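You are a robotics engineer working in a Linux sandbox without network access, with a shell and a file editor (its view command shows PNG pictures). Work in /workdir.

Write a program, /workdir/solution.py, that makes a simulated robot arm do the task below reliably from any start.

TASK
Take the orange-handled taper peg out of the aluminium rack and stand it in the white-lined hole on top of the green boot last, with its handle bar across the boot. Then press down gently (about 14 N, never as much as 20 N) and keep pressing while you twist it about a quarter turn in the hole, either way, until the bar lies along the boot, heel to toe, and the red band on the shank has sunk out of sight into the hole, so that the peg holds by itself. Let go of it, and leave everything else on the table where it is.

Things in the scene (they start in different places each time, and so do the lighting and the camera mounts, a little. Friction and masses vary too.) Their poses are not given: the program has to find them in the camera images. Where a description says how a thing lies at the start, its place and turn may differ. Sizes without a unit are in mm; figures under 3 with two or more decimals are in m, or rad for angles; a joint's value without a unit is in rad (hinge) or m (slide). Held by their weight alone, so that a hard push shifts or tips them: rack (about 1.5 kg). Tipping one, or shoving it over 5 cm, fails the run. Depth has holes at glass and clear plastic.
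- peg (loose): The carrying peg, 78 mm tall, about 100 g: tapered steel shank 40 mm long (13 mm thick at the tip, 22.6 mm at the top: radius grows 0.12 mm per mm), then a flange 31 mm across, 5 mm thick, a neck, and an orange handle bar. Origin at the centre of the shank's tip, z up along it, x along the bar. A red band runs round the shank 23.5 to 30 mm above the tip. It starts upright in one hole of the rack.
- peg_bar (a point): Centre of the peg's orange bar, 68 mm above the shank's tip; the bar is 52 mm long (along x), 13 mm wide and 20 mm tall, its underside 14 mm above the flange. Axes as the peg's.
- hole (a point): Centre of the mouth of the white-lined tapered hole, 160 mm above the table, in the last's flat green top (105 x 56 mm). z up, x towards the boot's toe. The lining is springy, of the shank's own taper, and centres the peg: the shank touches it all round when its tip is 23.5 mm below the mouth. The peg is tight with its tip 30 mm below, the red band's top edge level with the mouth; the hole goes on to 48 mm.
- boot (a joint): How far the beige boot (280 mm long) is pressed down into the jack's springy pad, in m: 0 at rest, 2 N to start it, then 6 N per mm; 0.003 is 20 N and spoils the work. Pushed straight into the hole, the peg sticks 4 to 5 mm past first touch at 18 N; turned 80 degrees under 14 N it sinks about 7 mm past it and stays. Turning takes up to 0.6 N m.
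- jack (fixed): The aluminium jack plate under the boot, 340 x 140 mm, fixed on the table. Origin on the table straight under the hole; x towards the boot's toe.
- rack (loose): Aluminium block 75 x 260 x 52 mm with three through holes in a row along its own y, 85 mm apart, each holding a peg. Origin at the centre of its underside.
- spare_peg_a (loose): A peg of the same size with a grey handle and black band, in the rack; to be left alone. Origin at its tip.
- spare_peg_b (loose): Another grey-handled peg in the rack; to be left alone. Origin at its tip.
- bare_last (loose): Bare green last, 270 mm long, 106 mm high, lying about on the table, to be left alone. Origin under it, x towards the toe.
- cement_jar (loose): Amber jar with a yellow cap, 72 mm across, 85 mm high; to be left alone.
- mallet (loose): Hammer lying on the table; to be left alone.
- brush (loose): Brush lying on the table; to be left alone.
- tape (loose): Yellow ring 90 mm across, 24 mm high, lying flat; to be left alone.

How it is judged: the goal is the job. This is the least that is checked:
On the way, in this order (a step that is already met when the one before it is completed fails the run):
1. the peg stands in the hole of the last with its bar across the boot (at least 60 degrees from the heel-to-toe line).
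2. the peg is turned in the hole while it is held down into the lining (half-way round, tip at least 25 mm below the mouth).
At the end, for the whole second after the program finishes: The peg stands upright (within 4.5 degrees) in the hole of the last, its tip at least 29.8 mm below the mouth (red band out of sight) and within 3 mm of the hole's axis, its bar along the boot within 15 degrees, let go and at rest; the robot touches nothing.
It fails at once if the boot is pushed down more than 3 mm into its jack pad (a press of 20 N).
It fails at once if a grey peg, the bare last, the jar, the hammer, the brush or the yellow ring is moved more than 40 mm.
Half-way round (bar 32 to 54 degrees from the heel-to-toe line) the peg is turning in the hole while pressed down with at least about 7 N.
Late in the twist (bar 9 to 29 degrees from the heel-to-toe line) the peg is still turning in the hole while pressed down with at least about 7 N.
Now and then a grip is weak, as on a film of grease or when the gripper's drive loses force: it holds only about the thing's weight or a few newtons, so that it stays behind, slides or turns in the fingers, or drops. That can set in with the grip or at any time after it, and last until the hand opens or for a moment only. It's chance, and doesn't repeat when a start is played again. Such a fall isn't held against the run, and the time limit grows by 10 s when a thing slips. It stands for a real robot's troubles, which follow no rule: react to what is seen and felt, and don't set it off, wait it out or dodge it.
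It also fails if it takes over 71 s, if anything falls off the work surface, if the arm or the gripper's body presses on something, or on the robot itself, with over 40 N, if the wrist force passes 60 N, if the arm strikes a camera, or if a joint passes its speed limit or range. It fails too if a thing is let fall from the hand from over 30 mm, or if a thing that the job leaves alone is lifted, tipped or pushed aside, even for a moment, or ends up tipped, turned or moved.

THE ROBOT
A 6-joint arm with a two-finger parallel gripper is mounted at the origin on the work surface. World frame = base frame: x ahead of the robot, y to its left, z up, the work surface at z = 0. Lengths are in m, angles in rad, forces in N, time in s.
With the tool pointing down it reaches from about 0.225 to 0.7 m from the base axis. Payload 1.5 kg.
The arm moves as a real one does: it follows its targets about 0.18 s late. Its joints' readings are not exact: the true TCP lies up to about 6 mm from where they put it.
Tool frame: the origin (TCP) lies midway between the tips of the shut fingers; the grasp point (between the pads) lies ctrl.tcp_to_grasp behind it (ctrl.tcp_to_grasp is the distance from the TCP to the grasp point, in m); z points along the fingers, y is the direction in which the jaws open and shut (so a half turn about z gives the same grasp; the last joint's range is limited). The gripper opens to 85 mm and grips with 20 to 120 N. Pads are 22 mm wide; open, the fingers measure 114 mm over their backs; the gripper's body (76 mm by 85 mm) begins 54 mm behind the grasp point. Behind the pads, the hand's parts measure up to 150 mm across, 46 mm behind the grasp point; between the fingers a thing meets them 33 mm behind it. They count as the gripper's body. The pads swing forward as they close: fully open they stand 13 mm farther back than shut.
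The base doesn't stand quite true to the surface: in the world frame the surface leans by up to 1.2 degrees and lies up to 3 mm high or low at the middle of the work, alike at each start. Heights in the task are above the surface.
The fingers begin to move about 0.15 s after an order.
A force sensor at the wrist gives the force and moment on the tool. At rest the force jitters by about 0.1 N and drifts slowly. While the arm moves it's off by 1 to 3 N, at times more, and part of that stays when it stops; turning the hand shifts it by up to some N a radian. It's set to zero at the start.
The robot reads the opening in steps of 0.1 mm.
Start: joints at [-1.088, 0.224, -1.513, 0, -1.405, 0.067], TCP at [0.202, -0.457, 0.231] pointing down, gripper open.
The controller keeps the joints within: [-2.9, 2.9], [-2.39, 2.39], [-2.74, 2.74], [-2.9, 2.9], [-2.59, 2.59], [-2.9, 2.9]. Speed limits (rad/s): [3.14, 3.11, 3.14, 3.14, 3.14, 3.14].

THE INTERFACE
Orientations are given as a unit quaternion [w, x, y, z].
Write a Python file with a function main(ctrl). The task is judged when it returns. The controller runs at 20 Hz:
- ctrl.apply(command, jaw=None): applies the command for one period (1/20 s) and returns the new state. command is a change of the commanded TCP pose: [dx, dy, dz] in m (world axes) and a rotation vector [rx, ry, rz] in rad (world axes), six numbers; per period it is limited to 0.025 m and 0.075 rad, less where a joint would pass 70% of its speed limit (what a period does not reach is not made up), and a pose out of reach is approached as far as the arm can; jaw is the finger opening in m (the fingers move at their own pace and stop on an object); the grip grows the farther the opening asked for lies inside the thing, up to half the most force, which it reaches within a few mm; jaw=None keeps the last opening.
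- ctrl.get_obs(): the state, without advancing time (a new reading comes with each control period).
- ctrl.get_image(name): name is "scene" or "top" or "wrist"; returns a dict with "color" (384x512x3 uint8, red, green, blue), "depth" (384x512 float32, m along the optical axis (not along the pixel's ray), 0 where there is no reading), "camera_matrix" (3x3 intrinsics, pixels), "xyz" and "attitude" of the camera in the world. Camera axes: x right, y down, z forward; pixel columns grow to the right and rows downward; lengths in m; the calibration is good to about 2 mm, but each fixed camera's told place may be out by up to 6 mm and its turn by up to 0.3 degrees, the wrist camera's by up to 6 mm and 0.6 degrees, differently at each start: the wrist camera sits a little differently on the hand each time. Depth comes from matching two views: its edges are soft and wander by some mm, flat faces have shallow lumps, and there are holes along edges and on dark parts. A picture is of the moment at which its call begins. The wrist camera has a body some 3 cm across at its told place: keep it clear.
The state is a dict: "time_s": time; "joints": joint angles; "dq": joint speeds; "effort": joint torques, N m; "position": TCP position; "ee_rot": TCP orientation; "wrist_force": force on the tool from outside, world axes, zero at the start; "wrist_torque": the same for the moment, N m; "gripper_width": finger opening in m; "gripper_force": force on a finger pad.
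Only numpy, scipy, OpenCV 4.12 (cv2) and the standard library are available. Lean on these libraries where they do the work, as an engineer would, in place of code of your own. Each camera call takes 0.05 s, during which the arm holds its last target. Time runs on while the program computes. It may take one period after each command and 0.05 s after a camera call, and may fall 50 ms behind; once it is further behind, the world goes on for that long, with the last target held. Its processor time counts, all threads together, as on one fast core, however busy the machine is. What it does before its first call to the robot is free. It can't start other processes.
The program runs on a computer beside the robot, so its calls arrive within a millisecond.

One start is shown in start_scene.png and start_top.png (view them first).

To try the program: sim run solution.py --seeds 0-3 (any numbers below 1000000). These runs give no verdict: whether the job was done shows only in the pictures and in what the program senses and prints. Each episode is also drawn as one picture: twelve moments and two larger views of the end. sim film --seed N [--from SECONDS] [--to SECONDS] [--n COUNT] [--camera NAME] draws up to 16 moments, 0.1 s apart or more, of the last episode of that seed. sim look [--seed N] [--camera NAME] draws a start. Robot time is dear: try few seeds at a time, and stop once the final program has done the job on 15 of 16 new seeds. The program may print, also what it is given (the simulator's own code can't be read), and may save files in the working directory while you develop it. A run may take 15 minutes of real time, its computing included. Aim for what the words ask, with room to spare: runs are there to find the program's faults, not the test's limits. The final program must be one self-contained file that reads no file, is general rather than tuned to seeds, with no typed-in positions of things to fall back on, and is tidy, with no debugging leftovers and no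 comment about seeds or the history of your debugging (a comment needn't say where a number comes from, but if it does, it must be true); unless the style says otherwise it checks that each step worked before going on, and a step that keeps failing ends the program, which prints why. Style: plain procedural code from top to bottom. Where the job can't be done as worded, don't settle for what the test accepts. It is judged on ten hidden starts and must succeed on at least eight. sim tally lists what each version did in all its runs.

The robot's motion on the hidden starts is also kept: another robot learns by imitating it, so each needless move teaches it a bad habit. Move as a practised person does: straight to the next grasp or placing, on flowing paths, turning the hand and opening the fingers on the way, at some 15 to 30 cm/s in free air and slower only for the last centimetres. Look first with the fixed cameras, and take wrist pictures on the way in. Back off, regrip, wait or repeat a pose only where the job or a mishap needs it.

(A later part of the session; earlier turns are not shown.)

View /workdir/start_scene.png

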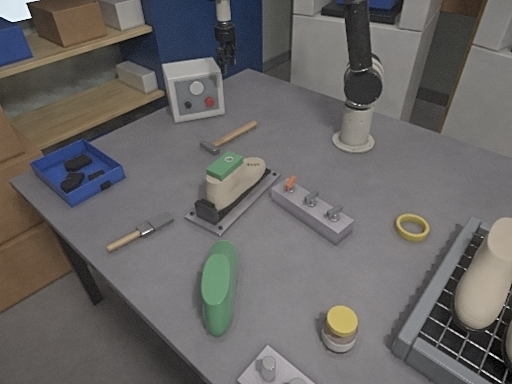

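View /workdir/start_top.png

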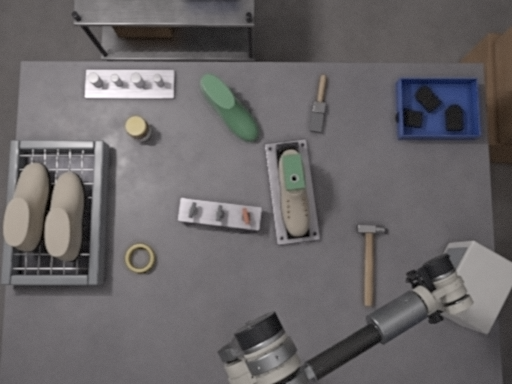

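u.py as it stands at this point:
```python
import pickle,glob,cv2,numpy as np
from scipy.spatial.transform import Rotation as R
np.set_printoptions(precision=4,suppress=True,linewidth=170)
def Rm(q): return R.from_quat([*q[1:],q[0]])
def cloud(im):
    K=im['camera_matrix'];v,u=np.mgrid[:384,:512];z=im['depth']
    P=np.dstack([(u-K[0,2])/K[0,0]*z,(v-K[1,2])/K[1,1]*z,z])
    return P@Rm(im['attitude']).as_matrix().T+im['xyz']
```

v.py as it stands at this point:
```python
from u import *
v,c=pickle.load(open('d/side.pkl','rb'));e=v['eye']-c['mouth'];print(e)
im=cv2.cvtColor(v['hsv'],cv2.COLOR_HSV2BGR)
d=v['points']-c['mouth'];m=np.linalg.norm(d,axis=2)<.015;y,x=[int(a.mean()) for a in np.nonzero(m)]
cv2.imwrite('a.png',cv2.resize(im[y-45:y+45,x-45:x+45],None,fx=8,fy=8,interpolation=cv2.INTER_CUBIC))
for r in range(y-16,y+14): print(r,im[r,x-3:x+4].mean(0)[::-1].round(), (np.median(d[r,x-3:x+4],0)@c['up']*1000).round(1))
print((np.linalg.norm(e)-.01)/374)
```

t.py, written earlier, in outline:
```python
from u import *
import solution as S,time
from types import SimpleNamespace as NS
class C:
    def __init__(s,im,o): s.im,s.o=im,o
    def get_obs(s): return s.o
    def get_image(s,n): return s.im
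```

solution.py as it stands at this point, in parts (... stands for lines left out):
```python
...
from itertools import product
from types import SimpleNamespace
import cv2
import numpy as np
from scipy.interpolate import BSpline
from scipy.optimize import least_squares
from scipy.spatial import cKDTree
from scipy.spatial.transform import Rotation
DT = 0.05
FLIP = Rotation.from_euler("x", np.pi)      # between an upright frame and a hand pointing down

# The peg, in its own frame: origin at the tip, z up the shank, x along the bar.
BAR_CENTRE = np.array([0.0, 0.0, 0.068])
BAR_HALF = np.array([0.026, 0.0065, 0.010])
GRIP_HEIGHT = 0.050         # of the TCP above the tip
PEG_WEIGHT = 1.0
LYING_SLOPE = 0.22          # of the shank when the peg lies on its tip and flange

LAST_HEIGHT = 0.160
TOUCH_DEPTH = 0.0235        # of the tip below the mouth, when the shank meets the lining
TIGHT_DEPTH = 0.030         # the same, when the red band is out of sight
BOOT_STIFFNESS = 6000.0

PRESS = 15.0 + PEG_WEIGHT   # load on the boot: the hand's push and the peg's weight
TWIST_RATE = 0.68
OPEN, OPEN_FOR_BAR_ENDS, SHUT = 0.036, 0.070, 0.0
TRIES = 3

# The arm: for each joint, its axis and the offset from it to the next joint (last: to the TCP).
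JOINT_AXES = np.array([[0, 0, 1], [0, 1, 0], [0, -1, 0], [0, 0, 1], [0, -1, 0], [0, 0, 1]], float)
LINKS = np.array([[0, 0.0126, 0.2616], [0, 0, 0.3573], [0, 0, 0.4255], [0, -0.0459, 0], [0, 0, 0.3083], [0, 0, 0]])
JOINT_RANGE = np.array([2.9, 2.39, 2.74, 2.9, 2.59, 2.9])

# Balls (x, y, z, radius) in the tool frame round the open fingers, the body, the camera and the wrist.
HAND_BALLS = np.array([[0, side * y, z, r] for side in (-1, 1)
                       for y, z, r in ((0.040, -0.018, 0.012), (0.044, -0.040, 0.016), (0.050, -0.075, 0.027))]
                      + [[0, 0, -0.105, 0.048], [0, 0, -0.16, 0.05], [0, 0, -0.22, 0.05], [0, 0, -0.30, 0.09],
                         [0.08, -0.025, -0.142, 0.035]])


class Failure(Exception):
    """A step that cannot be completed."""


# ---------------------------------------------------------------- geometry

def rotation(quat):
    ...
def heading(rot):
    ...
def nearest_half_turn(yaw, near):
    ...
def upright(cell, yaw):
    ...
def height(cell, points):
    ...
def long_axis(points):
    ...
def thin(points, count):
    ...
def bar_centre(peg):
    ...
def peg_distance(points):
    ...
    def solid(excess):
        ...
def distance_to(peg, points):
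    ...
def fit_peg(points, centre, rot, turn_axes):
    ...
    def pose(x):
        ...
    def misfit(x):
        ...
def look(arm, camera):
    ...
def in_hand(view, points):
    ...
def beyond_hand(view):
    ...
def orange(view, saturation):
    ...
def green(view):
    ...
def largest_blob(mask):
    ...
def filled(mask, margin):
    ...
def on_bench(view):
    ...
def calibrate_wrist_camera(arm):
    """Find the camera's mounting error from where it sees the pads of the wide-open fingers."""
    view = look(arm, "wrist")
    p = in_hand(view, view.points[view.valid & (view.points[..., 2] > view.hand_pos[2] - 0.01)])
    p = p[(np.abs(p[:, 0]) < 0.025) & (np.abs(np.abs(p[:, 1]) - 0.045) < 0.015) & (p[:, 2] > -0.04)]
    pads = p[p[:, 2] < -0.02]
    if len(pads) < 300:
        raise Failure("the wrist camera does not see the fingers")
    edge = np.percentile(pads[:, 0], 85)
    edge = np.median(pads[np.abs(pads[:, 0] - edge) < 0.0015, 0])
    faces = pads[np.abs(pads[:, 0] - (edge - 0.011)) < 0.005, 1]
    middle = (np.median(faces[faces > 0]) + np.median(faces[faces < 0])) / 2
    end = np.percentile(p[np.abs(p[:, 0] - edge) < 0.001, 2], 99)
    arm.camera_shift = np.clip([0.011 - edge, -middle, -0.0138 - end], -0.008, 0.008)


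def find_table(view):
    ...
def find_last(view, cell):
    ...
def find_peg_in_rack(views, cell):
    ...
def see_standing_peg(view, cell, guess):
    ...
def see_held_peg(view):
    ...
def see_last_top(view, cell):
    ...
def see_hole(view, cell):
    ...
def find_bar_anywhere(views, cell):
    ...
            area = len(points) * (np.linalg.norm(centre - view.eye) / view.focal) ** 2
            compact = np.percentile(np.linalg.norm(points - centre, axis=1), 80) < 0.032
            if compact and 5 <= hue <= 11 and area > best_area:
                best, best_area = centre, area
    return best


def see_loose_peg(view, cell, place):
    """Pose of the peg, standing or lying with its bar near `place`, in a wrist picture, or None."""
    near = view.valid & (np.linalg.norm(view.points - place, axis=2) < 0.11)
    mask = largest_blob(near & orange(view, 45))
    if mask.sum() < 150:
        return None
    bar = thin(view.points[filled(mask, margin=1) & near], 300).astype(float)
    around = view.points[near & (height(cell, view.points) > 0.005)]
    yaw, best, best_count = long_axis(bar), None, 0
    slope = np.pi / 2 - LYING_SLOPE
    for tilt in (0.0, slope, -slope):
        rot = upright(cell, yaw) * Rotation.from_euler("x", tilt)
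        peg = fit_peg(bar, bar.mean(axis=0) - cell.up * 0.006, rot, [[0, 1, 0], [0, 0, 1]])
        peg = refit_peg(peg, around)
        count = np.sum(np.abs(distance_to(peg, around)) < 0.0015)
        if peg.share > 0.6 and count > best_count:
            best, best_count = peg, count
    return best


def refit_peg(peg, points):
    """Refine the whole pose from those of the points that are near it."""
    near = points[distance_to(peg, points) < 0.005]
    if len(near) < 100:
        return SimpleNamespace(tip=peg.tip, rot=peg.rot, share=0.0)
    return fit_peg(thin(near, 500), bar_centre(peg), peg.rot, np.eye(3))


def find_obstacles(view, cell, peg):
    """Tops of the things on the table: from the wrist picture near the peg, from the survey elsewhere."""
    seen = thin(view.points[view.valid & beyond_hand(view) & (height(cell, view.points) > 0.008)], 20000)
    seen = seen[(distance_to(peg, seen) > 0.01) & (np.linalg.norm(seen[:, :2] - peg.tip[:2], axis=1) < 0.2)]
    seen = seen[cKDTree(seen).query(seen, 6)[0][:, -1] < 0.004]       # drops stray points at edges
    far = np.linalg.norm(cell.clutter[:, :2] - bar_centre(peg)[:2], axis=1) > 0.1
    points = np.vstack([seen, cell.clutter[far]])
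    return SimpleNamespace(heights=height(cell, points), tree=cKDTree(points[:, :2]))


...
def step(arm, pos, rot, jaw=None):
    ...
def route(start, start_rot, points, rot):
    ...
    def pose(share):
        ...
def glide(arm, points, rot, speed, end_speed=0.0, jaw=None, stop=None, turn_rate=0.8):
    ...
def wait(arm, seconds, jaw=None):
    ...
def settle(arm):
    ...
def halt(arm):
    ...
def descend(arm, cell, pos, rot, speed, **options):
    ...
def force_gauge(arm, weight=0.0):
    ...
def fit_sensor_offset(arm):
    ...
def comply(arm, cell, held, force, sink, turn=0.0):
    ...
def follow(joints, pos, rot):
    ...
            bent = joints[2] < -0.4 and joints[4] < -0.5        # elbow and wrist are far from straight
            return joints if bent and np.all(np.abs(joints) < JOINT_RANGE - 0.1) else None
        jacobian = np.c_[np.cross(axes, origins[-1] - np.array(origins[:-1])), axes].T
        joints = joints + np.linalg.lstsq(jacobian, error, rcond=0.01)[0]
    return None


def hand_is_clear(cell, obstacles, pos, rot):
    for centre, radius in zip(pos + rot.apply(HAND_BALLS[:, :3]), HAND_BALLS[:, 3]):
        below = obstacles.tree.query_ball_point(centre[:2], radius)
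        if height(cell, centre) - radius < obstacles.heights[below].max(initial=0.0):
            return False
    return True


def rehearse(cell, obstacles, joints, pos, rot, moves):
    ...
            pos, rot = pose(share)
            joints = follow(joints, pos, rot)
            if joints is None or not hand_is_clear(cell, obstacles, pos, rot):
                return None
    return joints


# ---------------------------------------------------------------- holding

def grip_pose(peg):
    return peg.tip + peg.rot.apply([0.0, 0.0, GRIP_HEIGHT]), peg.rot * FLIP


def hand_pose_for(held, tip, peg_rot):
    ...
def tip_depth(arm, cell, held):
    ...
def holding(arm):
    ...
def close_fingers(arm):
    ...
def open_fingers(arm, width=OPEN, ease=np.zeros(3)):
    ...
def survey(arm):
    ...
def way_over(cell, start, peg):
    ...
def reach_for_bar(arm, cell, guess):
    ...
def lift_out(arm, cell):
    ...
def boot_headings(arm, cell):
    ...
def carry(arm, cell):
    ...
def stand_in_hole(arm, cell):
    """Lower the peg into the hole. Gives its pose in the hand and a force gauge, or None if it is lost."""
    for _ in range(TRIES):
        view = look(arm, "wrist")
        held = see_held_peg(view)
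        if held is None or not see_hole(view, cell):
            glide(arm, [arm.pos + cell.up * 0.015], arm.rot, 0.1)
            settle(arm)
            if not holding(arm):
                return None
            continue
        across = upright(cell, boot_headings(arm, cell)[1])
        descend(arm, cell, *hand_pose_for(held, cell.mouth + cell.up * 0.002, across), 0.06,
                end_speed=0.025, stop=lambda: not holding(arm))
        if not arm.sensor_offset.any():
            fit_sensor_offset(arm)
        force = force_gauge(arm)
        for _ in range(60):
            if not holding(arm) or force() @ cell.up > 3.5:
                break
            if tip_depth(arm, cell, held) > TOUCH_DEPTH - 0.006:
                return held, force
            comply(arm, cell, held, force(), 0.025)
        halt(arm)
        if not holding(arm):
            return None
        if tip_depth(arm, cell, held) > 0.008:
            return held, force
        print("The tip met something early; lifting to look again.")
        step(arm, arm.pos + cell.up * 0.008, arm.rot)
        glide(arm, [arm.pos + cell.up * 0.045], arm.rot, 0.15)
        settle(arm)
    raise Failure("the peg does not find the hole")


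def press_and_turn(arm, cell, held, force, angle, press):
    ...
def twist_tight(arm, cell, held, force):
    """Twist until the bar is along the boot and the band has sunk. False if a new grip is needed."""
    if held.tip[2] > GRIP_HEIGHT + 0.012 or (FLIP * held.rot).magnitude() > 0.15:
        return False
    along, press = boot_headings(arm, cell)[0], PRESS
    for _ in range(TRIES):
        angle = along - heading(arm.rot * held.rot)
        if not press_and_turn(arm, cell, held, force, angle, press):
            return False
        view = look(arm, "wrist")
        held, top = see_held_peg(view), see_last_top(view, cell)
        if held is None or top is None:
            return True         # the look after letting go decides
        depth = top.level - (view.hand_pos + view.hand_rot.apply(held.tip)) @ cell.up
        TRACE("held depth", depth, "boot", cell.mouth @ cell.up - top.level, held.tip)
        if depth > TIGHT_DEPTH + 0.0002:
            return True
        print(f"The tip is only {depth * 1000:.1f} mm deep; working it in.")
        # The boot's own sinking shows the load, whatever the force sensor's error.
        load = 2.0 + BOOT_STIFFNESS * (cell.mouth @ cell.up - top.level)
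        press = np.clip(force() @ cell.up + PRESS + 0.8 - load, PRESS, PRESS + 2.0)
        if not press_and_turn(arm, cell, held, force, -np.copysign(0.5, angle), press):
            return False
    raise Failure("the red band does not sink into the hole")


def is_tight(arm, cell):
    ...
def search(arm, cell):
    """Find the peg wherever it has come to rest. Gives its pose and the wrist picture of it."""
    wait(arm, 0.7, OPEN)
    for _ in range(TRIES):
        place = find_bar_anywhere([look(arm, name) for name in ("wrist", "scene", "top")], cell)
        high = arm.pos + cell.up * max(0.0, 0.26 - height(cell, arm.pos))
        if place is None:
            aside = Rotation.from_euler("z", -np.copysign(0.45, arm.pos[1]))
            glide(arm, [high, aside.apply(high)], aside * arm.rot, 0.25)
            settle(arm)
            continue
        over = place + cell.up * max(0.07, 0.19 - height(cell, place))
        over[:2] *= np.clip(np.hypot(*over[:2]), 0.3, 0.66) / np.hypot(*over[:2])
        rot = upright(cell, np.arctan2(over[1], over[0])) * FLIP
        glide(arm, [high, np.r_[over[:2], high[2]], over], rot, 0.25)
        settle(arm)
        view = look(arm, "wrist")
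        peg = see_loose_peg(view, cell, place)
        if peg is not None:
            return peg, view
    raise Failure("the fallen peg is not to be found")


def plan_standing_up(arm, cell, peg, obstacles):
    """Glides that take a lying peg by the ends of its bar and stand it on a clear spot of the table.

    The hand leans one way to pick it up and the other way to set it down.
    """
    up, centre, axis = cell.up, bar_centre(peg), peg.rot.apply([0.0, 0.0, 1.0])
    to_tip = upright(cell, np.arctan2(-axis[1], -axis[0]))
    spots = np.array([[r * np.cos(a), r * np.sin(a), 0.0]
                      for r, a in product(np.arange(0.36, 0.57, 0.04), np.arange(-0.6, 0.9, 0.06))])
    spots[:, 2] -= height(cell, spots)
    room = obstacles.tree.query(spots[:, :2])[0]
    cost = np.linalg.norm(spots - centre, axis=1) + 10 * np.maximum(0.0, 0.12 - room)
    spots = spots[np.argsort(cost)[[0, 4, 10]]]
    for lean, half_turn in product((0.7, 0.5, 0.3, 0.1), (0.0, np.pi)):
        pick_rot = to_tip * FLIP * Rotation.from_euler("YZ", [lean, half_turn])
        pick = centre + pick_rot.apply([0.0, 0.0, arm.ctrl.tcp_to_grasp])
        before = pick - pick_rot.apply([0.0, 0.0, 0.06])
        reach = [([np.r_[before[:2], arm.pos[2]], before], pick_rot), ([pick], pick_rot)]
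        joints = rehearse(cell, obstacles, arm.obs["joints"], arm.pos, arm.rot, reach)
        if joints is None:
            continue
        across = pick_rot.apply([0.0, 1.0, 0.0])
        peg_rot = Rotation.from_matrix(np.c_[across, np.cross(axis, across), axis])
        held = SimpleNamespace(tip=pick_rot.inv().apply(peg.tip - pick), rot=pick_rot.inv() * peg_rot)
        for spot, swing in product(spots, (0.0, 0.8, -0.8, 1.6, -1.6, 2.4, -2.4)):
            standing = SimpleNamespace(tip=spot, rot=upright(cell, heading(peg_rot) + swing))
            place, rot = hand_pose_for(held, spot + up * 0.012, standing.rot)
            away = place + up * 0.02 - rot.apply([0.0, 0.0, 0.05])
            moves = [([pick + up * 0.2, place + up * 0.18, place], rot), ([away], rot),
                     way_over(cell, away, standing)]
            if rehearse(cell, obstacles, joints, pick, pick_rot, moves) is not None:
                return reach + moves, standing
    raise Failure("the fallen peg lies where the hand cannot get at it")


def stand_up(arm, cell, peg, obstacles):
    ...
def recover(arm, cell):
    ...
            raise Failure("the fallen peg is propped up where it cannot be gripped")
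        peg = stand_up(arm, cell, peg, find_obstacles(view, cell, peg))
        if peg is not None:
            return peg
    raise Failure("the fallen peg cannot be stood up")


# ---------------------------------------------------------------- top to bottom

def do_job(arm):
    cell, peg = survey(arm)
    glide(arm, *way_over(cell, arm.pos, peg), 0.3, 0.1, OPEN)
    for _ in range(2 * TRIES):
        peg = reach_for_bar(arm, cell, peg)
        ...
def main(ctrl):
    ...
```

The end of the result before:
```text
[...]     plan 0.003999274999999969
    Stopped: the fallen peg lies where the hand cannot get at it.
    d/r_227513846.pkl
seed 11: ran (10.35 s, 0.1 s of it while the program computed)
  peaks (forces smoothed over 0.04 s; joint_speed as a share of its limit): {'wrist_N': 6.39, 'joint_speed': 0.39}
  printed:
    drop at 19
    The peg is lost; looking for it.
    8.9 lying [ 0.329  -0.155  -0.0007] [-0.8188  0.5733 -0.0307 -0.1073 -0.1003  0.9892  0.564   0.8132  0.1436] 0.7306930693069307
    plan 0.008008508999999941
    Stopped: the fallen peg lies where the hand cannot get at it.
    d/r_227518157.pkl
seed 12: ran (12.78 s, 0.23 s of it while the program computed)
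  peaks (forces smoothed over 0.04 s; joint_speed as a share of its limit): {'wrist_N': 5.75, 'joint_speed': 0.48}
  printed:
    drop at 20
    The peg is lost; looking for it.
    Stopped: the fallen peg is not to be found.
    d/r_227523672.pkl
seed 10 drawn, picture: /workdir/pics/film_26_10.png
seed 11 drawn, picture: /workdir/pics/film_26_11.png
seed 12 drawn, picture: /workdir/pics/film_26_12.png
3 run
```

```bash
cd /workdir; cat > v.py <<'E'
from u import *
I=[]
for f in ('d/r_227513846.pkl','d/r_227518157.pkl','d/r_227523672.pkl'):
    ims=pickle.load(open(f,'rb'))['ims'];print(len(ims));I.append(np.hstack([i['color'][...,::-1] for i in ims[4:8]]))
cv2.imwrite('a.png',np.vstack(I))
E
python3 v.py
```

View /workdir/a.png

View /workdir/pics/film_26_12.png

```text
8
8
16
```

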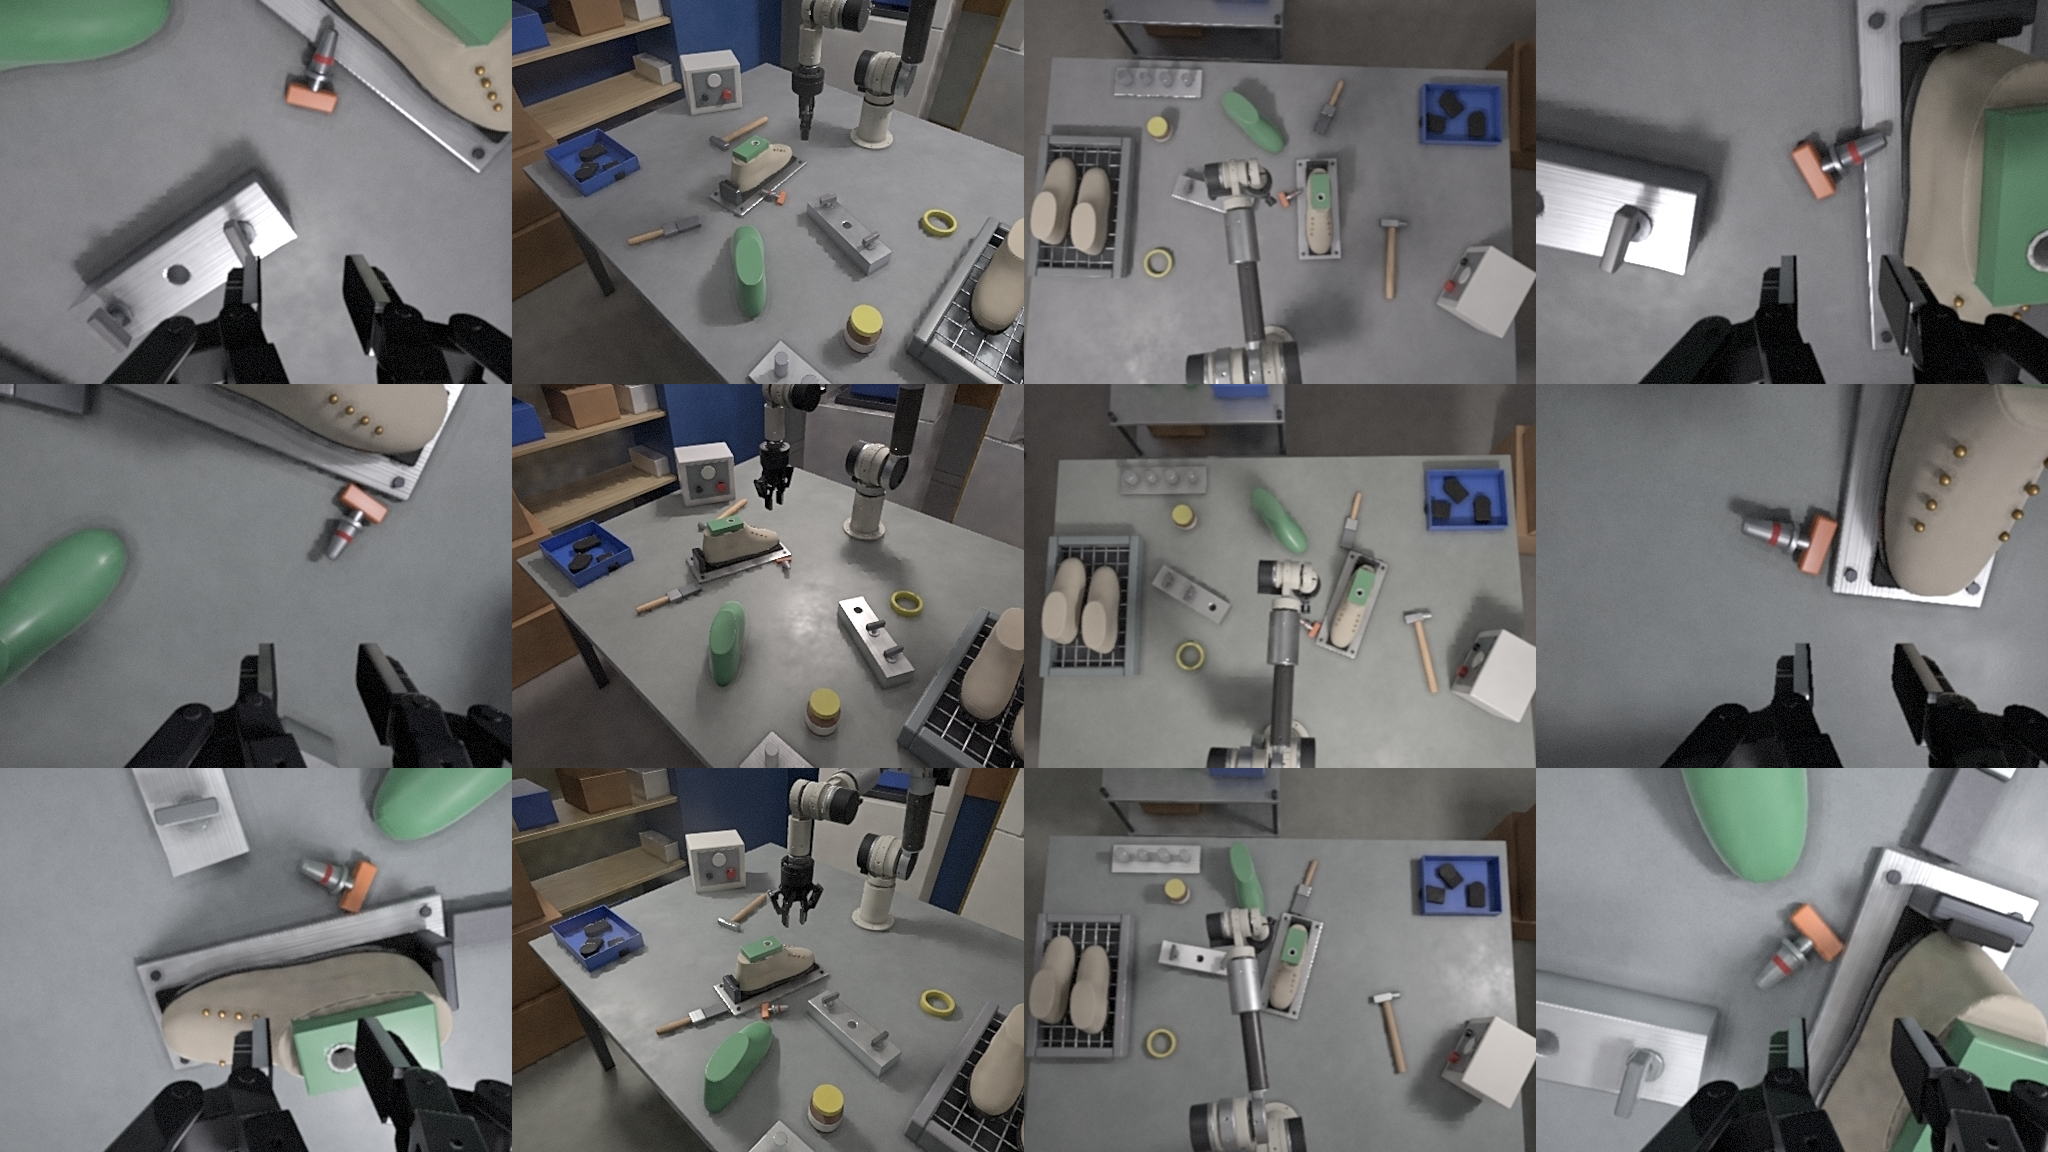

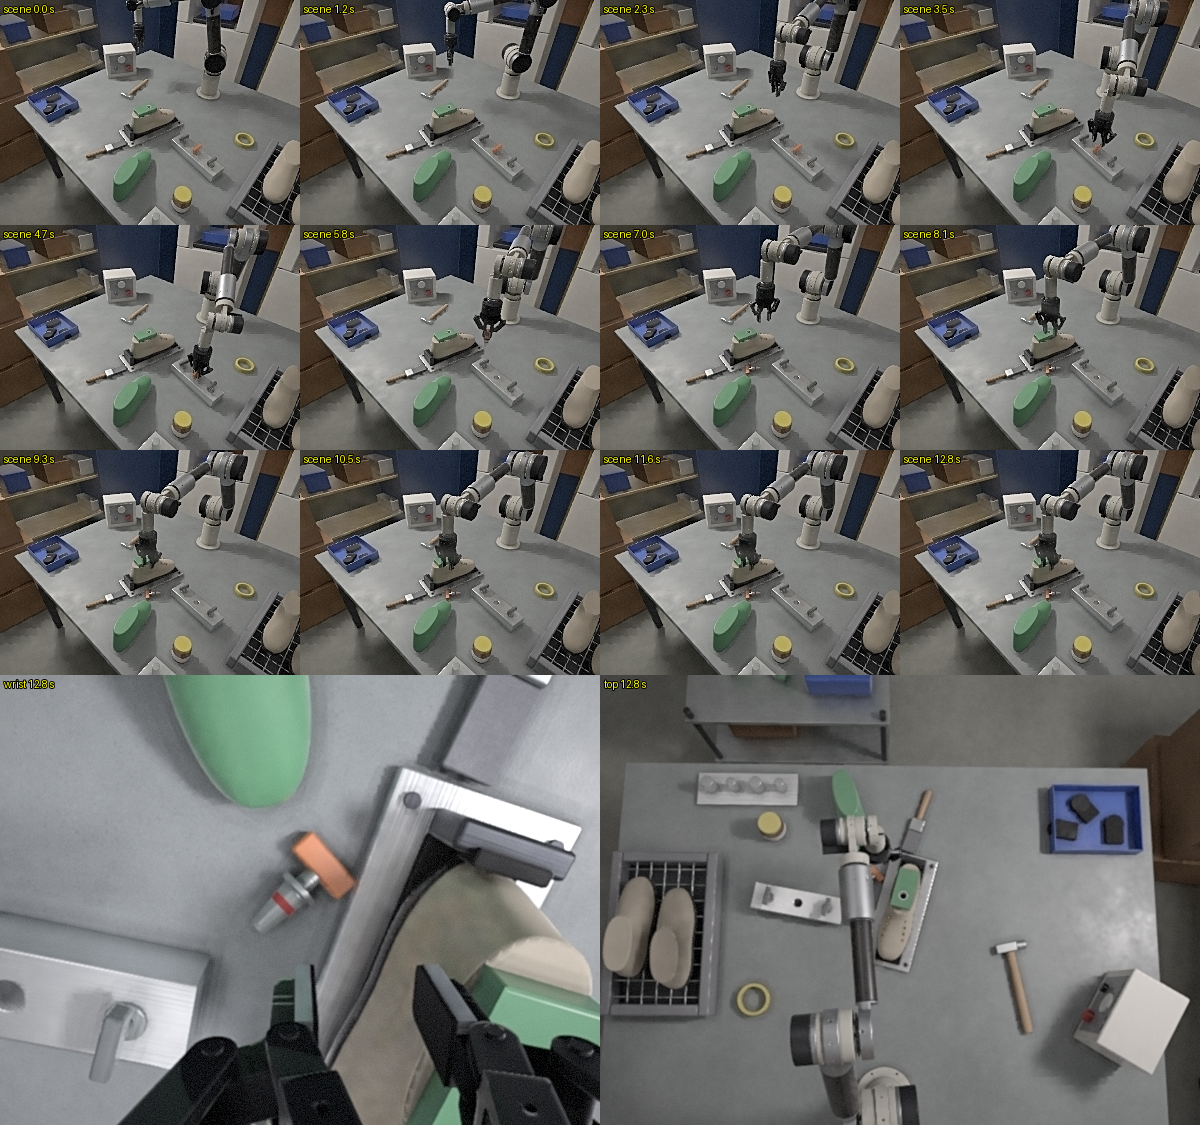

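```bash
cd /workdir; cat > off.py <<'E'
from t import *
import sys
def load(f,k):
    I=pickle.load(open(f,'rb'))['ims'];a=arm(I[0],I[0]['obs']);S.calibrate_wrist_camera(a)
    L=lambda i:S.look(arm(I[i],I[i]['obs'],a.camera_shift),I[i]['name'])
    top=L(1);cell=S.find_table(top);S.find_last(top,cell);lv=S.height(cell,top.points);cell.clutter=top.points[top.valid&(lv>.015)&(lv<.22)]
    place=S.find_bar_anywhere([L(k-3),L(k-2),L(k-1)],cell);v=L(k);o=I[k]['obs']
    A=NS(obs=o,pos=o['position'],rot=Rm(o['ee_rot']),ctrl=NS(tcp_to_grasp=.0187))
    return cell,place,v,A,I[k]
def draw(im,v,peg):
    c=im['color'][...,::-1].copy();m=v.valid&(abs(S.distance_to(peg,v.points.reshape(-1,3)).reshape(384,512))<.0015);c[m]=c[m]//2+np.array([0,127,0],'u1');return c
CASES=[('d/r_227513846.pkl',7),('d/r_227518157.pkl',7),('d/r_227523672.pkl',7),('d/r_227523672.pkl',11)]
E
cat > v.py <<'E'
from off import *
T=[]
for f,k in CASES:
    cell,place,v,A,im=load(f,k);print('place',place)
    _r=S.refit_peg
    def rp(p,pts):
        q=_r(p,pts);print('  ',p.share,q.share,S.bar_centre(q),q.rot.apply([0,0,1]),np.sum(abs(S.distance_to(q,pts))<.0015));return q
    S.refit_peg=rp;peg=S.see_loose_peg(v,cell,place);S.refit_peg=_r
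    H=S.height(cell,v.points);T.append(np.hstack([draw(im,v,peg) if peg else im['color'][...,::-1],cv2.applyColorMap(np.clip((H+.005)*5000,0,255).astype('u1'),cv2.COLORMAP_TURBO)]))
    print('table',np.median(H[v.valid&(abs(H)<.008)]),'plate',np.median(H[v.valid&(H>.008)&(H<.02)]))
cv2.imwrite('a.png',np.vstack(T[:3]))
E
python3 v.py
```

View /workdir/a.png

```text
place [ 0.4993 -0.0242  0.0164]
   0.6552706552706553 0.7563909774436091 [ 0.4985 -0.0265  0.008 ] [-0.1364  0.2237  0.9651] 1001
   0.5954415954415955 0.8969210174029452 [ 0.4972 -0.0243  0.0107] [-0.4304  0.8775 -0.2116] 1813
   0.905982905982906 0.911976911976912 [ 0.4972 -0.0243  0.0106] [ 0.4298 -0.8703  0.2406] 1253
table -0.00024011205860853795 plate 0.012113488938255479
place [ 0.3566 -0.1002  0.0092]
   0.6103896103896104 0.7794943820224719 [ 0.3685 -0.0967  0.0063] [-0.1638 -0.1941  0.9672] 1097
   0.8636363636363636 0.7306930693069307 [ 0.3673 -0.0997  0.0091] [0.564  0.8132 0.1436] 1772
   0.5746753246753247 0.8461538461538461 [ 0.3669 -0.0992  0.0089] [-0.5613 -0.8102 -0.1691] 1749
table 0.001264102838711566 plate 0.014655209029833877
place [0.6337 0.0306 0.0193]
   0.6435643564356436 0.5877483443708609 [0.6352 0.0329 0.0096] [ 0.0593 -0.0985  0.9934] 1047
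   0.9372937293729373 0.5586206896551724 [0.6347 0.0317 0.0126] [-0.723   0.6516  0.2295] 1930
   0.6501650165016502 0.5866141732283464 [0.6344 0.0335 0.0129] [ 0.646  -0.7613  0.0558] 1421
table 0.005608143536207791 plate 0.01718692061249345
place [0.6334 0.0293 0.0101]
   0.6026058631921825 0.5764119601328903 [0.635  0.0324 0.0096] [ 0.0519 -0.1013  0.9935] 1026
   0.9250814332247557 0.5719237435008665 [0.6353 0.0316 0.0125] [-0.7149  0.6559  0.2422] 1877
   0.5960912052117264 0.5739644970414202 [0.6343 0.0331 0.0127] [ 0.6741 -0.7355  0.0675] 1374
table 0.005607455841445029 plate 0.01719984576500513
```

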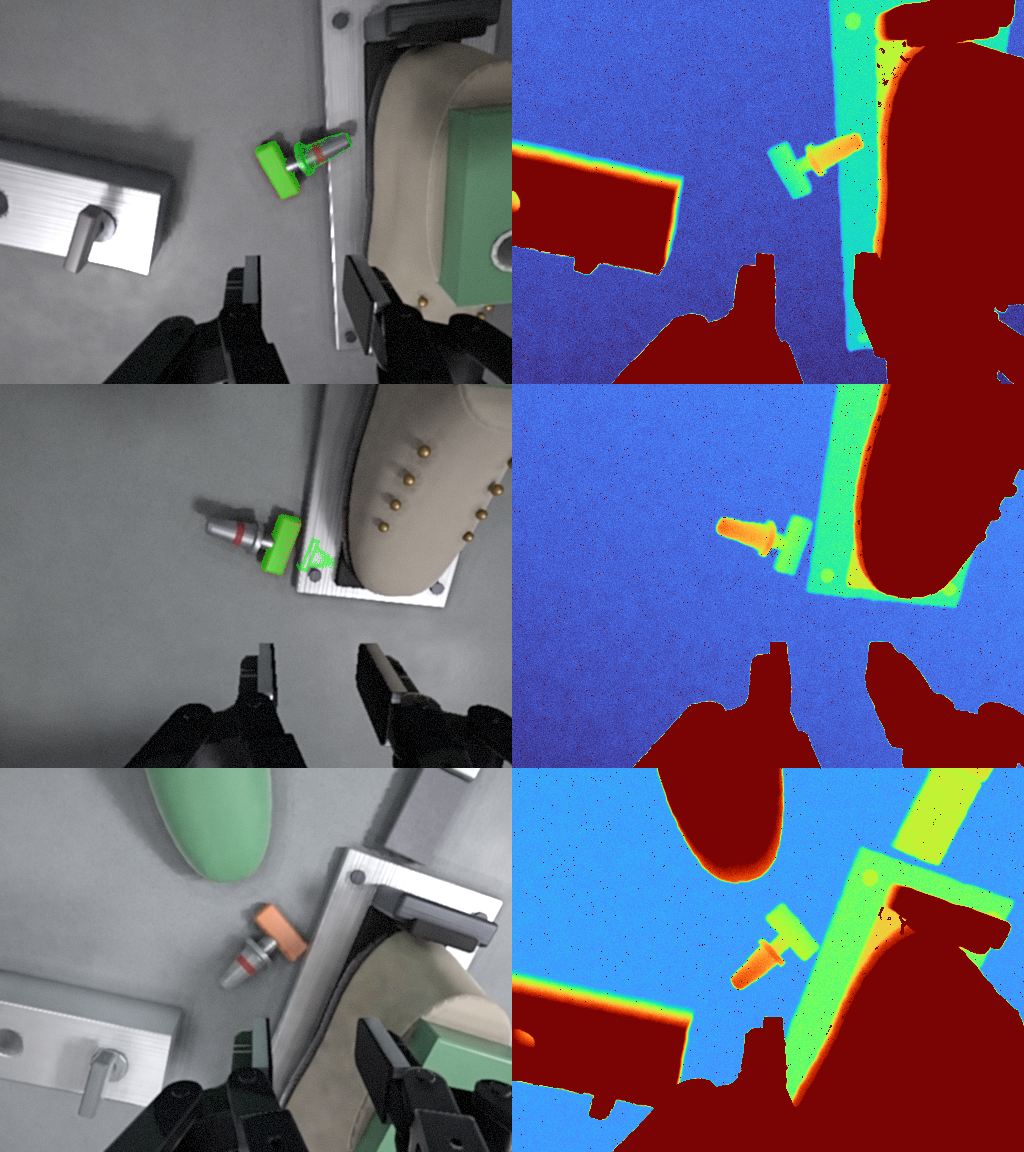

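```bash
cd /workdir; python3 - <<'E'
s=open('solution.py').read()
def rep(a,b):
    global s
    assert s.count(a)==1,(s.count(a),a)
    s=s.replace(a,b)
def between(a,b,new):
    global s
    i=s.index(a);j=s.index(b,i)
    s=s[:i]+new+s[j:]
rep("LYING_SLOPE = 0.22          # of the shank when the peg lies on its tip and flange","LYING_SLOPE = 0.25          # a fallen peg rests on its bar and flange, tip raised by this angle")
rep("OPEN, OPEN_FOR_BAR_ENDS, SHUT = 0.036, 0.070, 0.0","OPEN, OPEN_FOR_BAR_ENDS, SHUT = 0.036, 0.068, 0.0")
between("# Balls (x, y, z","class Failure",'''# Balls (x, y, z, radius) in the tool frame: round a finger, with y counted from its pad, and round
# the gripper's body, the wrist and the camera.
FINGER_BALLS = np.array([[0.005, 0.004, -0.012, 0.007], [-0.005, 0.004, -0.012, 0.007],
                         [0, 0.008, -0.035, 0.015], [0, 0.020, -0.075, 0.027]])
BODY_BALLS = np.array([[0, 0, -0.105, 0.048], [0, 0, -0.16, 0.05], [0, 0, -0.22, 0.05], [0, 0, -0.30, 0.10],
                       [0.08, -0.025, -0.142, 0.035]])


''')
between("def see_loose_peg","def find_obstacles",'''def see_loose_peg(view, cell, place):
    """Pose of the peg, standing or lying with its bar near `place`, in a wrist picture, or None."""
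    near = view.valid & (np.linalg.norm(view.points - place, axis=2) < 0.07)
    hue, saturation, _ = cv2.split(view.hsv)
    bar = largest_blob(near & orange(view, 45) & (hue > 4))
    band = largest_blob(near & ((hue < 3) | (hue > 170)) & (saturation > 70))
    if bar.sum() < 150:
        return None
    points = view.points[filled(bar, margin=1) & near].astype(float)
    centre = np.median(points, axis=0) - cell.up * 0.006
    if band.sum() > 25:
        axis = centre - (np.median(view.points[band], axis=0) - cell.up * 0.008)
        if np.hypot(*axis[:2]) > 0.025:
            rot = Rotation.align_vectors([axis, cell.up], [[0, 0, 1], [0, 1, 0]], [np.inf, 1])[0]
            peg = fit_peg(thin(points, 300), centre, rot, [[0, 1, 0], [0, 0, 1]])
            return refit_peg(view, cell, peg)
    guess = SimpleNamespace(tip=centre - cell.up * BAR_CENTRE[2], rot=upright(cell, long_axis(points)))
    return see_standing_peg(view, cell, guess)


def refit_peg(view, cell, peg):
    """The whole pose refined from the points near it, or None if they do not fit."""
    points = view.points[view.valid & (height(cell, view.points) > 0.006)]
    points = points[np.linalg.norm(points - bar_centre(peg), axis=1) < 0.08]
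    for reach in (0.008, 0.004):
        near = points[distance_to(peg, points) < reach]
        if len(near) < 200:
            return None
        peg = fit_peg(thin(near, 500), bar_centre(peg), peg.rot, np.eye(3))
    return peg if peg.share > 0.65 else None


''')
between("def hand_is_clear","# ---------------------------------------------------------------- holding",'''def hand_is_clear(cell, obstacles, pos, rot, width):
    finger = FINGER_BALLS + [0, width / 2, 0, 0]
    balls = np.vstack([BODY_BALLS, finger, finger * [1, -1, 1, 1]])
    for centre, radius in zip(pos + rot.apply(balls[:, :3]), balls[:, 3]):
        clearance = height(cell, centre) - radius
        if clearance < 0.2 and clearance < obstacles.heights[
                obstacles.tree.query_ball_point(centre[:2], radius)].max(initial=0.0):
            return False
    return True


def rehearse(cell, obstacles, joints, pos, rot, width, moves):
    """The joint angles after the (points, rot) glides, or None if the arm can't make them freely."""
    if not all(hand_is_clear(cell, obstacles, points[-1], end_rot, width) for points, end_rot in moves):
        return None
    for points, end_rot in moves:
        length, turn, pose = route(pos, rot, points, end_rot)
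        for share in np.linspace(0, 1, 2 + int(length / 0.04 + turn / 0.3))[1:]:
            pos, rot = pose(share)
            joints = follow(joints, pos, rot)
            if joints is None or not hand_is_clear(cell, obstacles, pos, rot, width):
                return None
    return joints


''')
rep('''        view = look(arm, "wrist")
        peg = see_loose_peg(view, cell, place)
''','''        view = look(arm, "wrist")
        level = height(cell, view.points[view.valid])
        cell.level += np.median(level[np.abs(level) < 0.009])       # the table as this camera sees it
        peg = see_loose_peg(view, cell, place)
''')
between("def plan_standing_up","# ---------------------------------------------------------------- top to bottom",'''def facing_tip(cell, peg):
    """The attitude of a hand pointing down with its x towards a lying peg's tip."""
    axis = peg.rot.apply([0.0, 0.0, 1.0])
    return upright(cell, np.arctan2(-axis[1], -axis[0])) * FLIP


def bar_end_grips(cell, peg):
    """Grips on the ends of a lying peg's bar, the hand leaning back so that it can stand the peg up."""
    for lean, half_turn in product((0.8, 0.6), (0.0, np.pi)):
        rot = facing_tip(cell, peg) * Rotation.from_euler("y", lean)
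        lowest_pad_corner = np.array([-0.011, 0.0, -0.0045])
        pos = bar_centre(peg) - cell.up * 0.0055 - rot.apply(lowest_pad_corner)
        yield pos, rot * Rotation.from_euler("z", half_turn), OPEN_FOR_BAR_ENDS


def shank_grips(cell, peg):
    """Grips from above on a lying peg's shank, which need little room."""
    for lean, half_turn in product((0.0, -0.3, 0.3), (0.0, np.pi)):
        pos = peg.tip + peg.rot.apply([0.0, 0.0, 0.025]) - cell.up * 0.006
        yield pos, facing_tip(cell, peg) * Rotation.from_euler("YZ", [lean, half_turn]), OPEN


def clear_spots(cell, obstacles, peg):
    """A few roomy places on the table within easy reach, those near the peg first."""
    spots = np.array([[r * np.cos(a), r * np.sin(a), 0.0]
                      for r, a in product(np.arange(0.34, 0.57, 0.055), np.arange(-0.6, 0.95, 0.11))])
    spots[:, 2] -= height(cell, spots)
    room = obstacles.tree.query(spots[:, :2])[0]
    cost = np.linalg.norm(spots - peg.tip, axis=1) + 10 * np.maximum(0.0, 0.11 - room)
    return [spots[i] for i in np.argsort(cost)[:6] if room[i] > 0.06]


def standing_poses(cell, spots, peg):
    rots = sorted((upright(cell, yaw) for yaw in np.arange(0, 2 * np.pi, np.pi / 6)),
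                  key=lambda rot: (rot * peg.rot.inv()).magnitude())
    return [SimpleNamespace(tip=spot, rot=rot) for spot, rot in product(spots, rots[:8])]


def lying_poses(cell, obstacles, spots, peg):
    """Poses roughly across the arm's reach, with room for a grip on the bar's ends."""
    poses = []
    for spot, swing in product(spots, (1.57, -1.57, 1.2, -1.2, 1.95, -1.95)):
        axis = upright(cell, np.arctan2(spot[1], spot[0]) + swing).apply([-1.0, 0.0, -np.tan(LYING_SLOPE)])
        own_y = [0.0, np.copysign(1.0, peg.rot.apply([0.0, 1.0, 0.0]) @ cell.up), 0.0]
        rot = Rotation.align_vectors([axis, cell.up], [[0, 0, 1], own_y], [np.inf, 1])[0]
        pose = SimpleNamespace(tip=spot + cell.up * 0.0155 - rot.apply([0.0, 0.0, 0.0425]), rot=rot)
        if hand_is_clear(cell, obstacles, *next(bar_end_grips(cell, pose))):
            poses.append(pose)
    return poses


def plan_transfer(arm, cell, obstacles, peg, grips, goals):
    """The first of the grips and goals that the arm can manage, with the glides for it, or None."""
    up = cell.up
    for pick, pick_rot, width in grips:
        before = pick - pick_rot.apply([0.0, 0.0, 0.06])
        reach = [([np.r_[before[:2], arm.pos[2]], before], pick_rot), ([pick], pick_rot)]
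        joints = rehearse(cell, obstacles, arm.obs["joints"], arm.pos, arm.rot, width, reach)
        if joints is None:
            continue
        held = SimpleNamespace(tip=pick_rot.inv().apply(peg.tip - pick), rot=pick_rot.inv() * peg.rot)
        for goal in goals:
            place, rot = hand_pose_for(held, goal.tip + up * 0.012, goal.rot)
            away = place + up * 0.02 - rot.apply([0.0, 0.0, 0.05])
            moves = [([pick + up * 0.22, place + up * 0.2, place], rot), ([away], rot)]
            if goal.rot.apply([0.0, 0.0, 1.0]) @ up > 0.9:
                moves.append(way_over(cell, away, goal))
            if rehearse(cell, obstacles, joints, pick, pick_rot, width, moves) is not None:
                return SimpleNamespace(moves=reach + moves, width=width, goal=goal)
    return None


def transfer(arm, cell, peg, plan):
    """Pick up the lying peg and set it down as planned. False if it is lost again."""
    before, ([pick], pick_rot), place, away, *onward = plan.moves
    glide(arm, *before, 0.2, jaw=plan.width, turn_rate=0.6)
    settle(arm)
    closer = refit_peg(look(arm, "wrist"), cell, peg) or peg
    force = force_gauge(arm)
    pick = pick + bar_centre(closer) - bar_centre(peg)
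    if not glide(arm, [pick], pick_rot, 0.04, stop=lambda: np.linalg.norm(force()) > 6):
        halt(arm)
        glide(arm, [arm.pos + cell.up * 0.005], arm.rot, 0.05)
    settle(arm)
    if not (close_fingers(arm) and glide(arm, *place, 0.2, 0.01, stop=lambda: not holding(arm), turn_rate=0.6)):
        open_fingers(arm, plan.width)
        return False
    wait(arm, 0.3)
    force = force_gauge(arm)
    glide(arm, [arm.pos - cell.up * 0.025], arm.rot, 0.008, stop=lambda: force() @ cell.up > 2)
    halt(arm)
    open_fingers(arm, plan.width)
    wait(arm, 0.1)
    glide(arm, *away, 0.1, 0.05)
    for move in onward:
        glide(arm, *move, 0.2, 0.05, turn_rate=0.6)
    return True


def recover(arm, cell):
    """After losing the peg: get it standing again, with the open hand over it. Gives its pose."""
    print("The peg is lost; looking for it.")
    wait(arm, 0.7, OPEN)
    for _ in range(TRIES + 1):
        peg, view = search(arm, cell)
        if peg.rot.apply([0.0, 0.0, 1.0]) @ cell.up > 0.9:
            glide(arm, *way_over(cell, arm.pos, peg), 0.2, 0.05)
            return peg
        obstacles = find_obstacles(view, cell, peg)
        spots = clear_spots(cell, obstacles, peg)
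        plan = plan_transfer(arm, cell, obstacles, peg, bar_end_grips(cell, peg), standing_poses(cell, spots, peg))
        if plan is not None:
            print("Standing it up.")
            if transfer(arm, cell, peg, plan):
                return plan.goal
            continue
        plan = plan_transfer(arm, cell, obstacles, peg, shank_grips(cell, peg),
                             lying_poses(cell, obstacles, spots, peg))
        if plan is None:
            raise Failure("the fallen peg lies where the hand cannot get at it")
        print("Moving it to where there is room to stand it up.")
        transfer(arm, cell, peg, plan)
    raise Failure("the fallen peg cannot be stood up")


''')
rep('''    wait(arm, 0.7, OPEN)
    for _ in range(TRIES):
        place''','''    for _ in range(TRIES):
        place''')
rep("        glide(arm, [high, np.r_[over[:2], high[2]], over], rot, 0.25)","        glide(arm, [high, np.r_[over[:2], high[2]], over], rot, 0.25, jaw=OPEN)")
rep("    points = np.vstack([seen, cell.clutter[far]])","    points = np.vstack([thin(seen, 5000), cell.clutter[far]])")
rep("cKDTree(seen).query(seen, 6)[0][:, -1] < 0.004]","cKDTree(seen).query(seen, 6)[0][:, -1] < 0.005]")
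open('solution.py','w').write(s)
E
cat > v.py <<'E'
from off import *
T=[]
def show(p): return p and [(m[0][-1].round(3),m[1].apply([0,0,1]).round(2)) for m in p.moves[1:3]]
for f,k in CASES[:3]:
    cell,place,v,A,im=load(f,k);l=S.height(cell,v.points[v.valid]);cell.level+=np.median(l[abs(l)<.009])
    peg=S.see_loose_peg(v,cell,place);print(peg.share,S.height(cell,S.bar_centre(peg)),peg.rot.apply([0,0,1]),peg.rot.apply([1,0,0]));T.append(draw(im,v,peg))
    t=time.process_time();ob=S.find_obstacles(v,cell,peg);sp=S.clear_spots(cell,ob,peg);print(np.array(sp)[:,:2].round(2).tolist())
    print([S.hand_is_clear(cell,ob,*g) for g in S.bar_end_grips(cell,peg)],[S.hand_is_clear(cell,ob,*g) for g in S.shank_grips(cell,peg)])
    p=S.plan_transfer(A,cell,ob,peg,S.bar_end_grips(cell,peg),S.standing_poses(cell,sp,peg));print('stand',show(p),time.process_time()-t)
    p=S.plan_transfer(A,cell,ob,peg,S.shank_grips(cell,peg),S.lying_poses(cell,ob,sp,peg));print('move',show(p),time.process_time()-t)
    for g in S.lying_poses(cell,ob,sp,peg)[:8]:
        c=S.bar_centre(g);B=NS(pos=np.r_[c[:2],.19],rot=S.upright(cell,np.arctan2(c[1],c[0]))*S.FLIP,obs={})
        q=A.obs['joints'];pose=S.route(A.pos,A.rot,[B.pos],B.rot)[2]
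        for s in np.linspace(0,1,8): q=S.follow(q,*pose(s))
        B.obs['joints']=q;t=time.process_time()
        p=S.plan_transfer(B,cell,ob,g,S.bar_end_grips(cell,g),S.standing_poses(cell,S.clear_spots(cell,ob,g),g));print('   then',g.rot.apply([0,0,1]).round(1),show(p),round(time.process_time()-t,2))
cv2.imwrite('a.png',np.hstack(T))
E
OMP_NUM_THREADS=1 python3 v.py
```

View /workdir/a.png

```text
0.9163636363636364 0.008339075923607239 [-0.4268  0.8625 -0.2721] [-0.8933 -0.449  -0.0221]
[[0.35, 0.19], [0.39, 0.02], [0.37, 0.26], [0.49, -0.26]]
[False, False, True, False] [False, False, False, False, False, True]
stand None 0.179827827
move [(array([ 0.516, -0.061,  0.016]), array([ 0.14, -0.27, -0.95])), (array([0.354, 0.175, 0.026]), array([ 0.13, -0.26, -0.96]))] 0.236111701
   then [-0.5  0.8 -0.3] [(array([0.34 , 0.202, 0.008]), array([ 0.35, -0.63, -0.69])), (array([0.346, 0.193, 0.069]), array([ 0.  ,  0.85, -0.53]))] 0.08
   then [-0.7  0.6 -0.3] [(array([0.336, 0.198, 0.008]), array([ 0.56, -0.47, -0.69])), (array([0.346, 0.193, 0.069]), array([ 0.  ,  0.85, -0.53]))] 0.08
   then [-0.1  1.  -0.3] None 0.19
   then [-0.6  0.8 -0.3] [(array([0.361, 0.269, 0.008]), array([ 0.42, -0.59, -0.69])), (array([0.346, 0.193, 0.069]), array([ 0.  ,  0.85, -0.53]))] 0.11
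   then [-0.8  0.5 -0.3] [(array([0.357, 0.266, 0.008]), array([ 0.6 , -0.4 , -0.69])), (array([0.346, 0.193, 0.069]), array([ 0.01,  0.85, -0.53]))] 0.11
   then [-0.7 -0.6 -0.3] [(array([ 0.484, -0.273,  0.011]), array([ 0.55,  0.47, -0.69])), (array([0.344, 0.187, 0.069]), array([-0.42, -0.74, -0.52]))] 0.24
   then [-0.1 -1.  -0.2] [(array([ 0.492, -0.277,  0.012]), array([ 0.08,  0.71, -0.7 ])), (array([0.344, 0.187, 0.069]), array([-0.42, -0.74, -0.52]))] 0.19
0.9242685025817556 0.009181303461135954 [-0.546  -0.7973 -0.2573] [ 0.8214 -0.5698  0.0228]
[[0.45, -0.02], [0.39, 0.02], [0.45, 0.03], [0.34, 0.02], [0.39, -0.02], [0.5, -0.03]]
[False, False, False, False] [True, True, True, True, True, False]
stand None 0.0843693430000001
move [(array([ 0.39 , -0.065,  0.014]), array([ 0.01, -0.01, -1.  ])), (array([ 0.448, -0.039,  0.026]), array([ 0.02,  0.  , -1.  ]))] 0.2007241259999999
   then [ 0.   1.  -0.3] [(array([ 0.45 , -0.009,  0.008]), array([-0.03, -0.72, -0.69])), (array([0.445, 0.028, 0.069]), array([-0.85, -0.01, -0.53]))] 0.15
   then [-0.3  0.9 -0.3] [(array([ 0.445, -0.009,  0.008]), array([ 0.23, -0.69, -0.69])), (array([ 0.446, -0.024,  0.069]), array([-0.73, -0.43, -0.53]))] 0.11
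   then [ 0.4  0.9 -0.3] [(array([ 0.455, -0.01 ,  0.008]), array([-0.29, -0.66, -0.69])), (array([0.445, 0.028, 0.069]), array([-0.85, -0.01, -0.53]))] 0.14
   then [-0.1  1.  -0.3] [(array([0.393, 0.038, 0.007]), array([ 0.05, -0.72, -0.69])), (array([0.391, 0.026, 0.068]), array([-0.73,  0.42, -0.53]))] 0.08
   then [-0.4  0.9 -0.3] [(array([0.388, 0.036, 0.007]), array([ 0.3 , -0.66, -0.69])), (array([ 0.446, -0.024,  0.069]), array([-0.73, -0.43, -0.53]))] 0.07
   then [ 0.3  0.9 -0.3] [(array([0.399, 0.037, 0.007]), array([-0.22, -0.69, -0.69])), (array([0.391, 0.026, 0.068]), array([-0.73,  0.42, -0.53]))] 0.08
   then [-0.1  1.  -0.3] [(array([0.448, 0.041, 0.008]), array([ 0.05, -0.72, -0.69])), (array([ 0.446, -0.024,  0.069]), array([-0.73, -0.43, -0.53]))] 0.08
   then [-0.4  0.9 -0.3] [(array([0.443, 0.04 , 0.007]), array([ 0.3 , -0.66, -0.69])), (array([ 0.446, -0.024,  0.069]), array([-0.73, -0.43, -0.53]))] 0.07
0.9026086956521739 0.008372029105991729 [ 0.6598 -0.7113 -0.2422] [0.735  0.678  0.0113]
[[0.35, -0.19], [0.3, -0.16], [0.33, -0.22], [0.28, -0.19], [0.42, 0.37], [0.41, 0.29]]
[False, False, False, False] [True, True, True, True, True, True]
stand None 0.05593692500000014
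move [(array([0.607, 0.063, 0.017]), array([ 0.02, -0.  , -1.  ])), (array([ 0.356, -0.171,  0.027]), array([ 0.01, -0.01, -1.  ]))] 0.12319230700000006
   then [-0.5 -0.9 -0.3] [(array([ 0.342, -0.198,  0.009]), array([ 0.35,  0.63, -0.69])), (array([ 0.347, -0.189,  0.07 ]), array([ 0.01, -0.85, -0.52]))] 0.07
   then [ 0.1  1.  -0.2] [(array([ 0.35 , -0.172,  0.009]), array([-0.08, -0.71, -0.7 ])), (array([ 0.323, -0.22 ,  0.07 ]), array([-0.42,  0.73, -0.53]))] 0.07
   then [ 0.1  1.  -0.2] [(array([ 0.301, -0.146,  0.008]), array([-0.08, -0.71, -0.7 ])), (array([ 0.278, -0.189,  0.069]), array([-0.42,  0.73, -0.53]))] 0.07
   then [-0.1 -1.  -0.2] [(array([ 0.298, -0.173,  0.006]), array([ 0.07,  0.56, -0.83])), (array([ 0.299, -0.166,  0.069]), array([ 0.  , -0.94, -0.34]))] 0.07
   then [ 0.2  0.9 -0.2] [(array([ 0.329, -0.21 ,  0.009]), array([-0.15, -0.7 , -0.7 ])), (array([ 0.323, -0.22 ,  0.07 ]), array([-0.42,  0.73, -0.53]))] 0.07
   then [ 0.2  0.9 -0.2] [(array([ 0.284, -0.178,  0.008]), array([-0.15, -0.7 , -0.7 ])), (array([ 0.278, -0.189,  0.069]), array([-0.42,  0.73, -0.53]))] 0.07
   then [-0.2 -0.9 -0.2] None 0.0
   then [-0.9  0.4 -0.3] [(array([0.409, 0.375, 0.006]), array([ 0.51, -0.26, -0.82])), (array([0.423, 0.375, 0.069]), array([ 0.47,  0.81, -0.34]))] 0.07
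```

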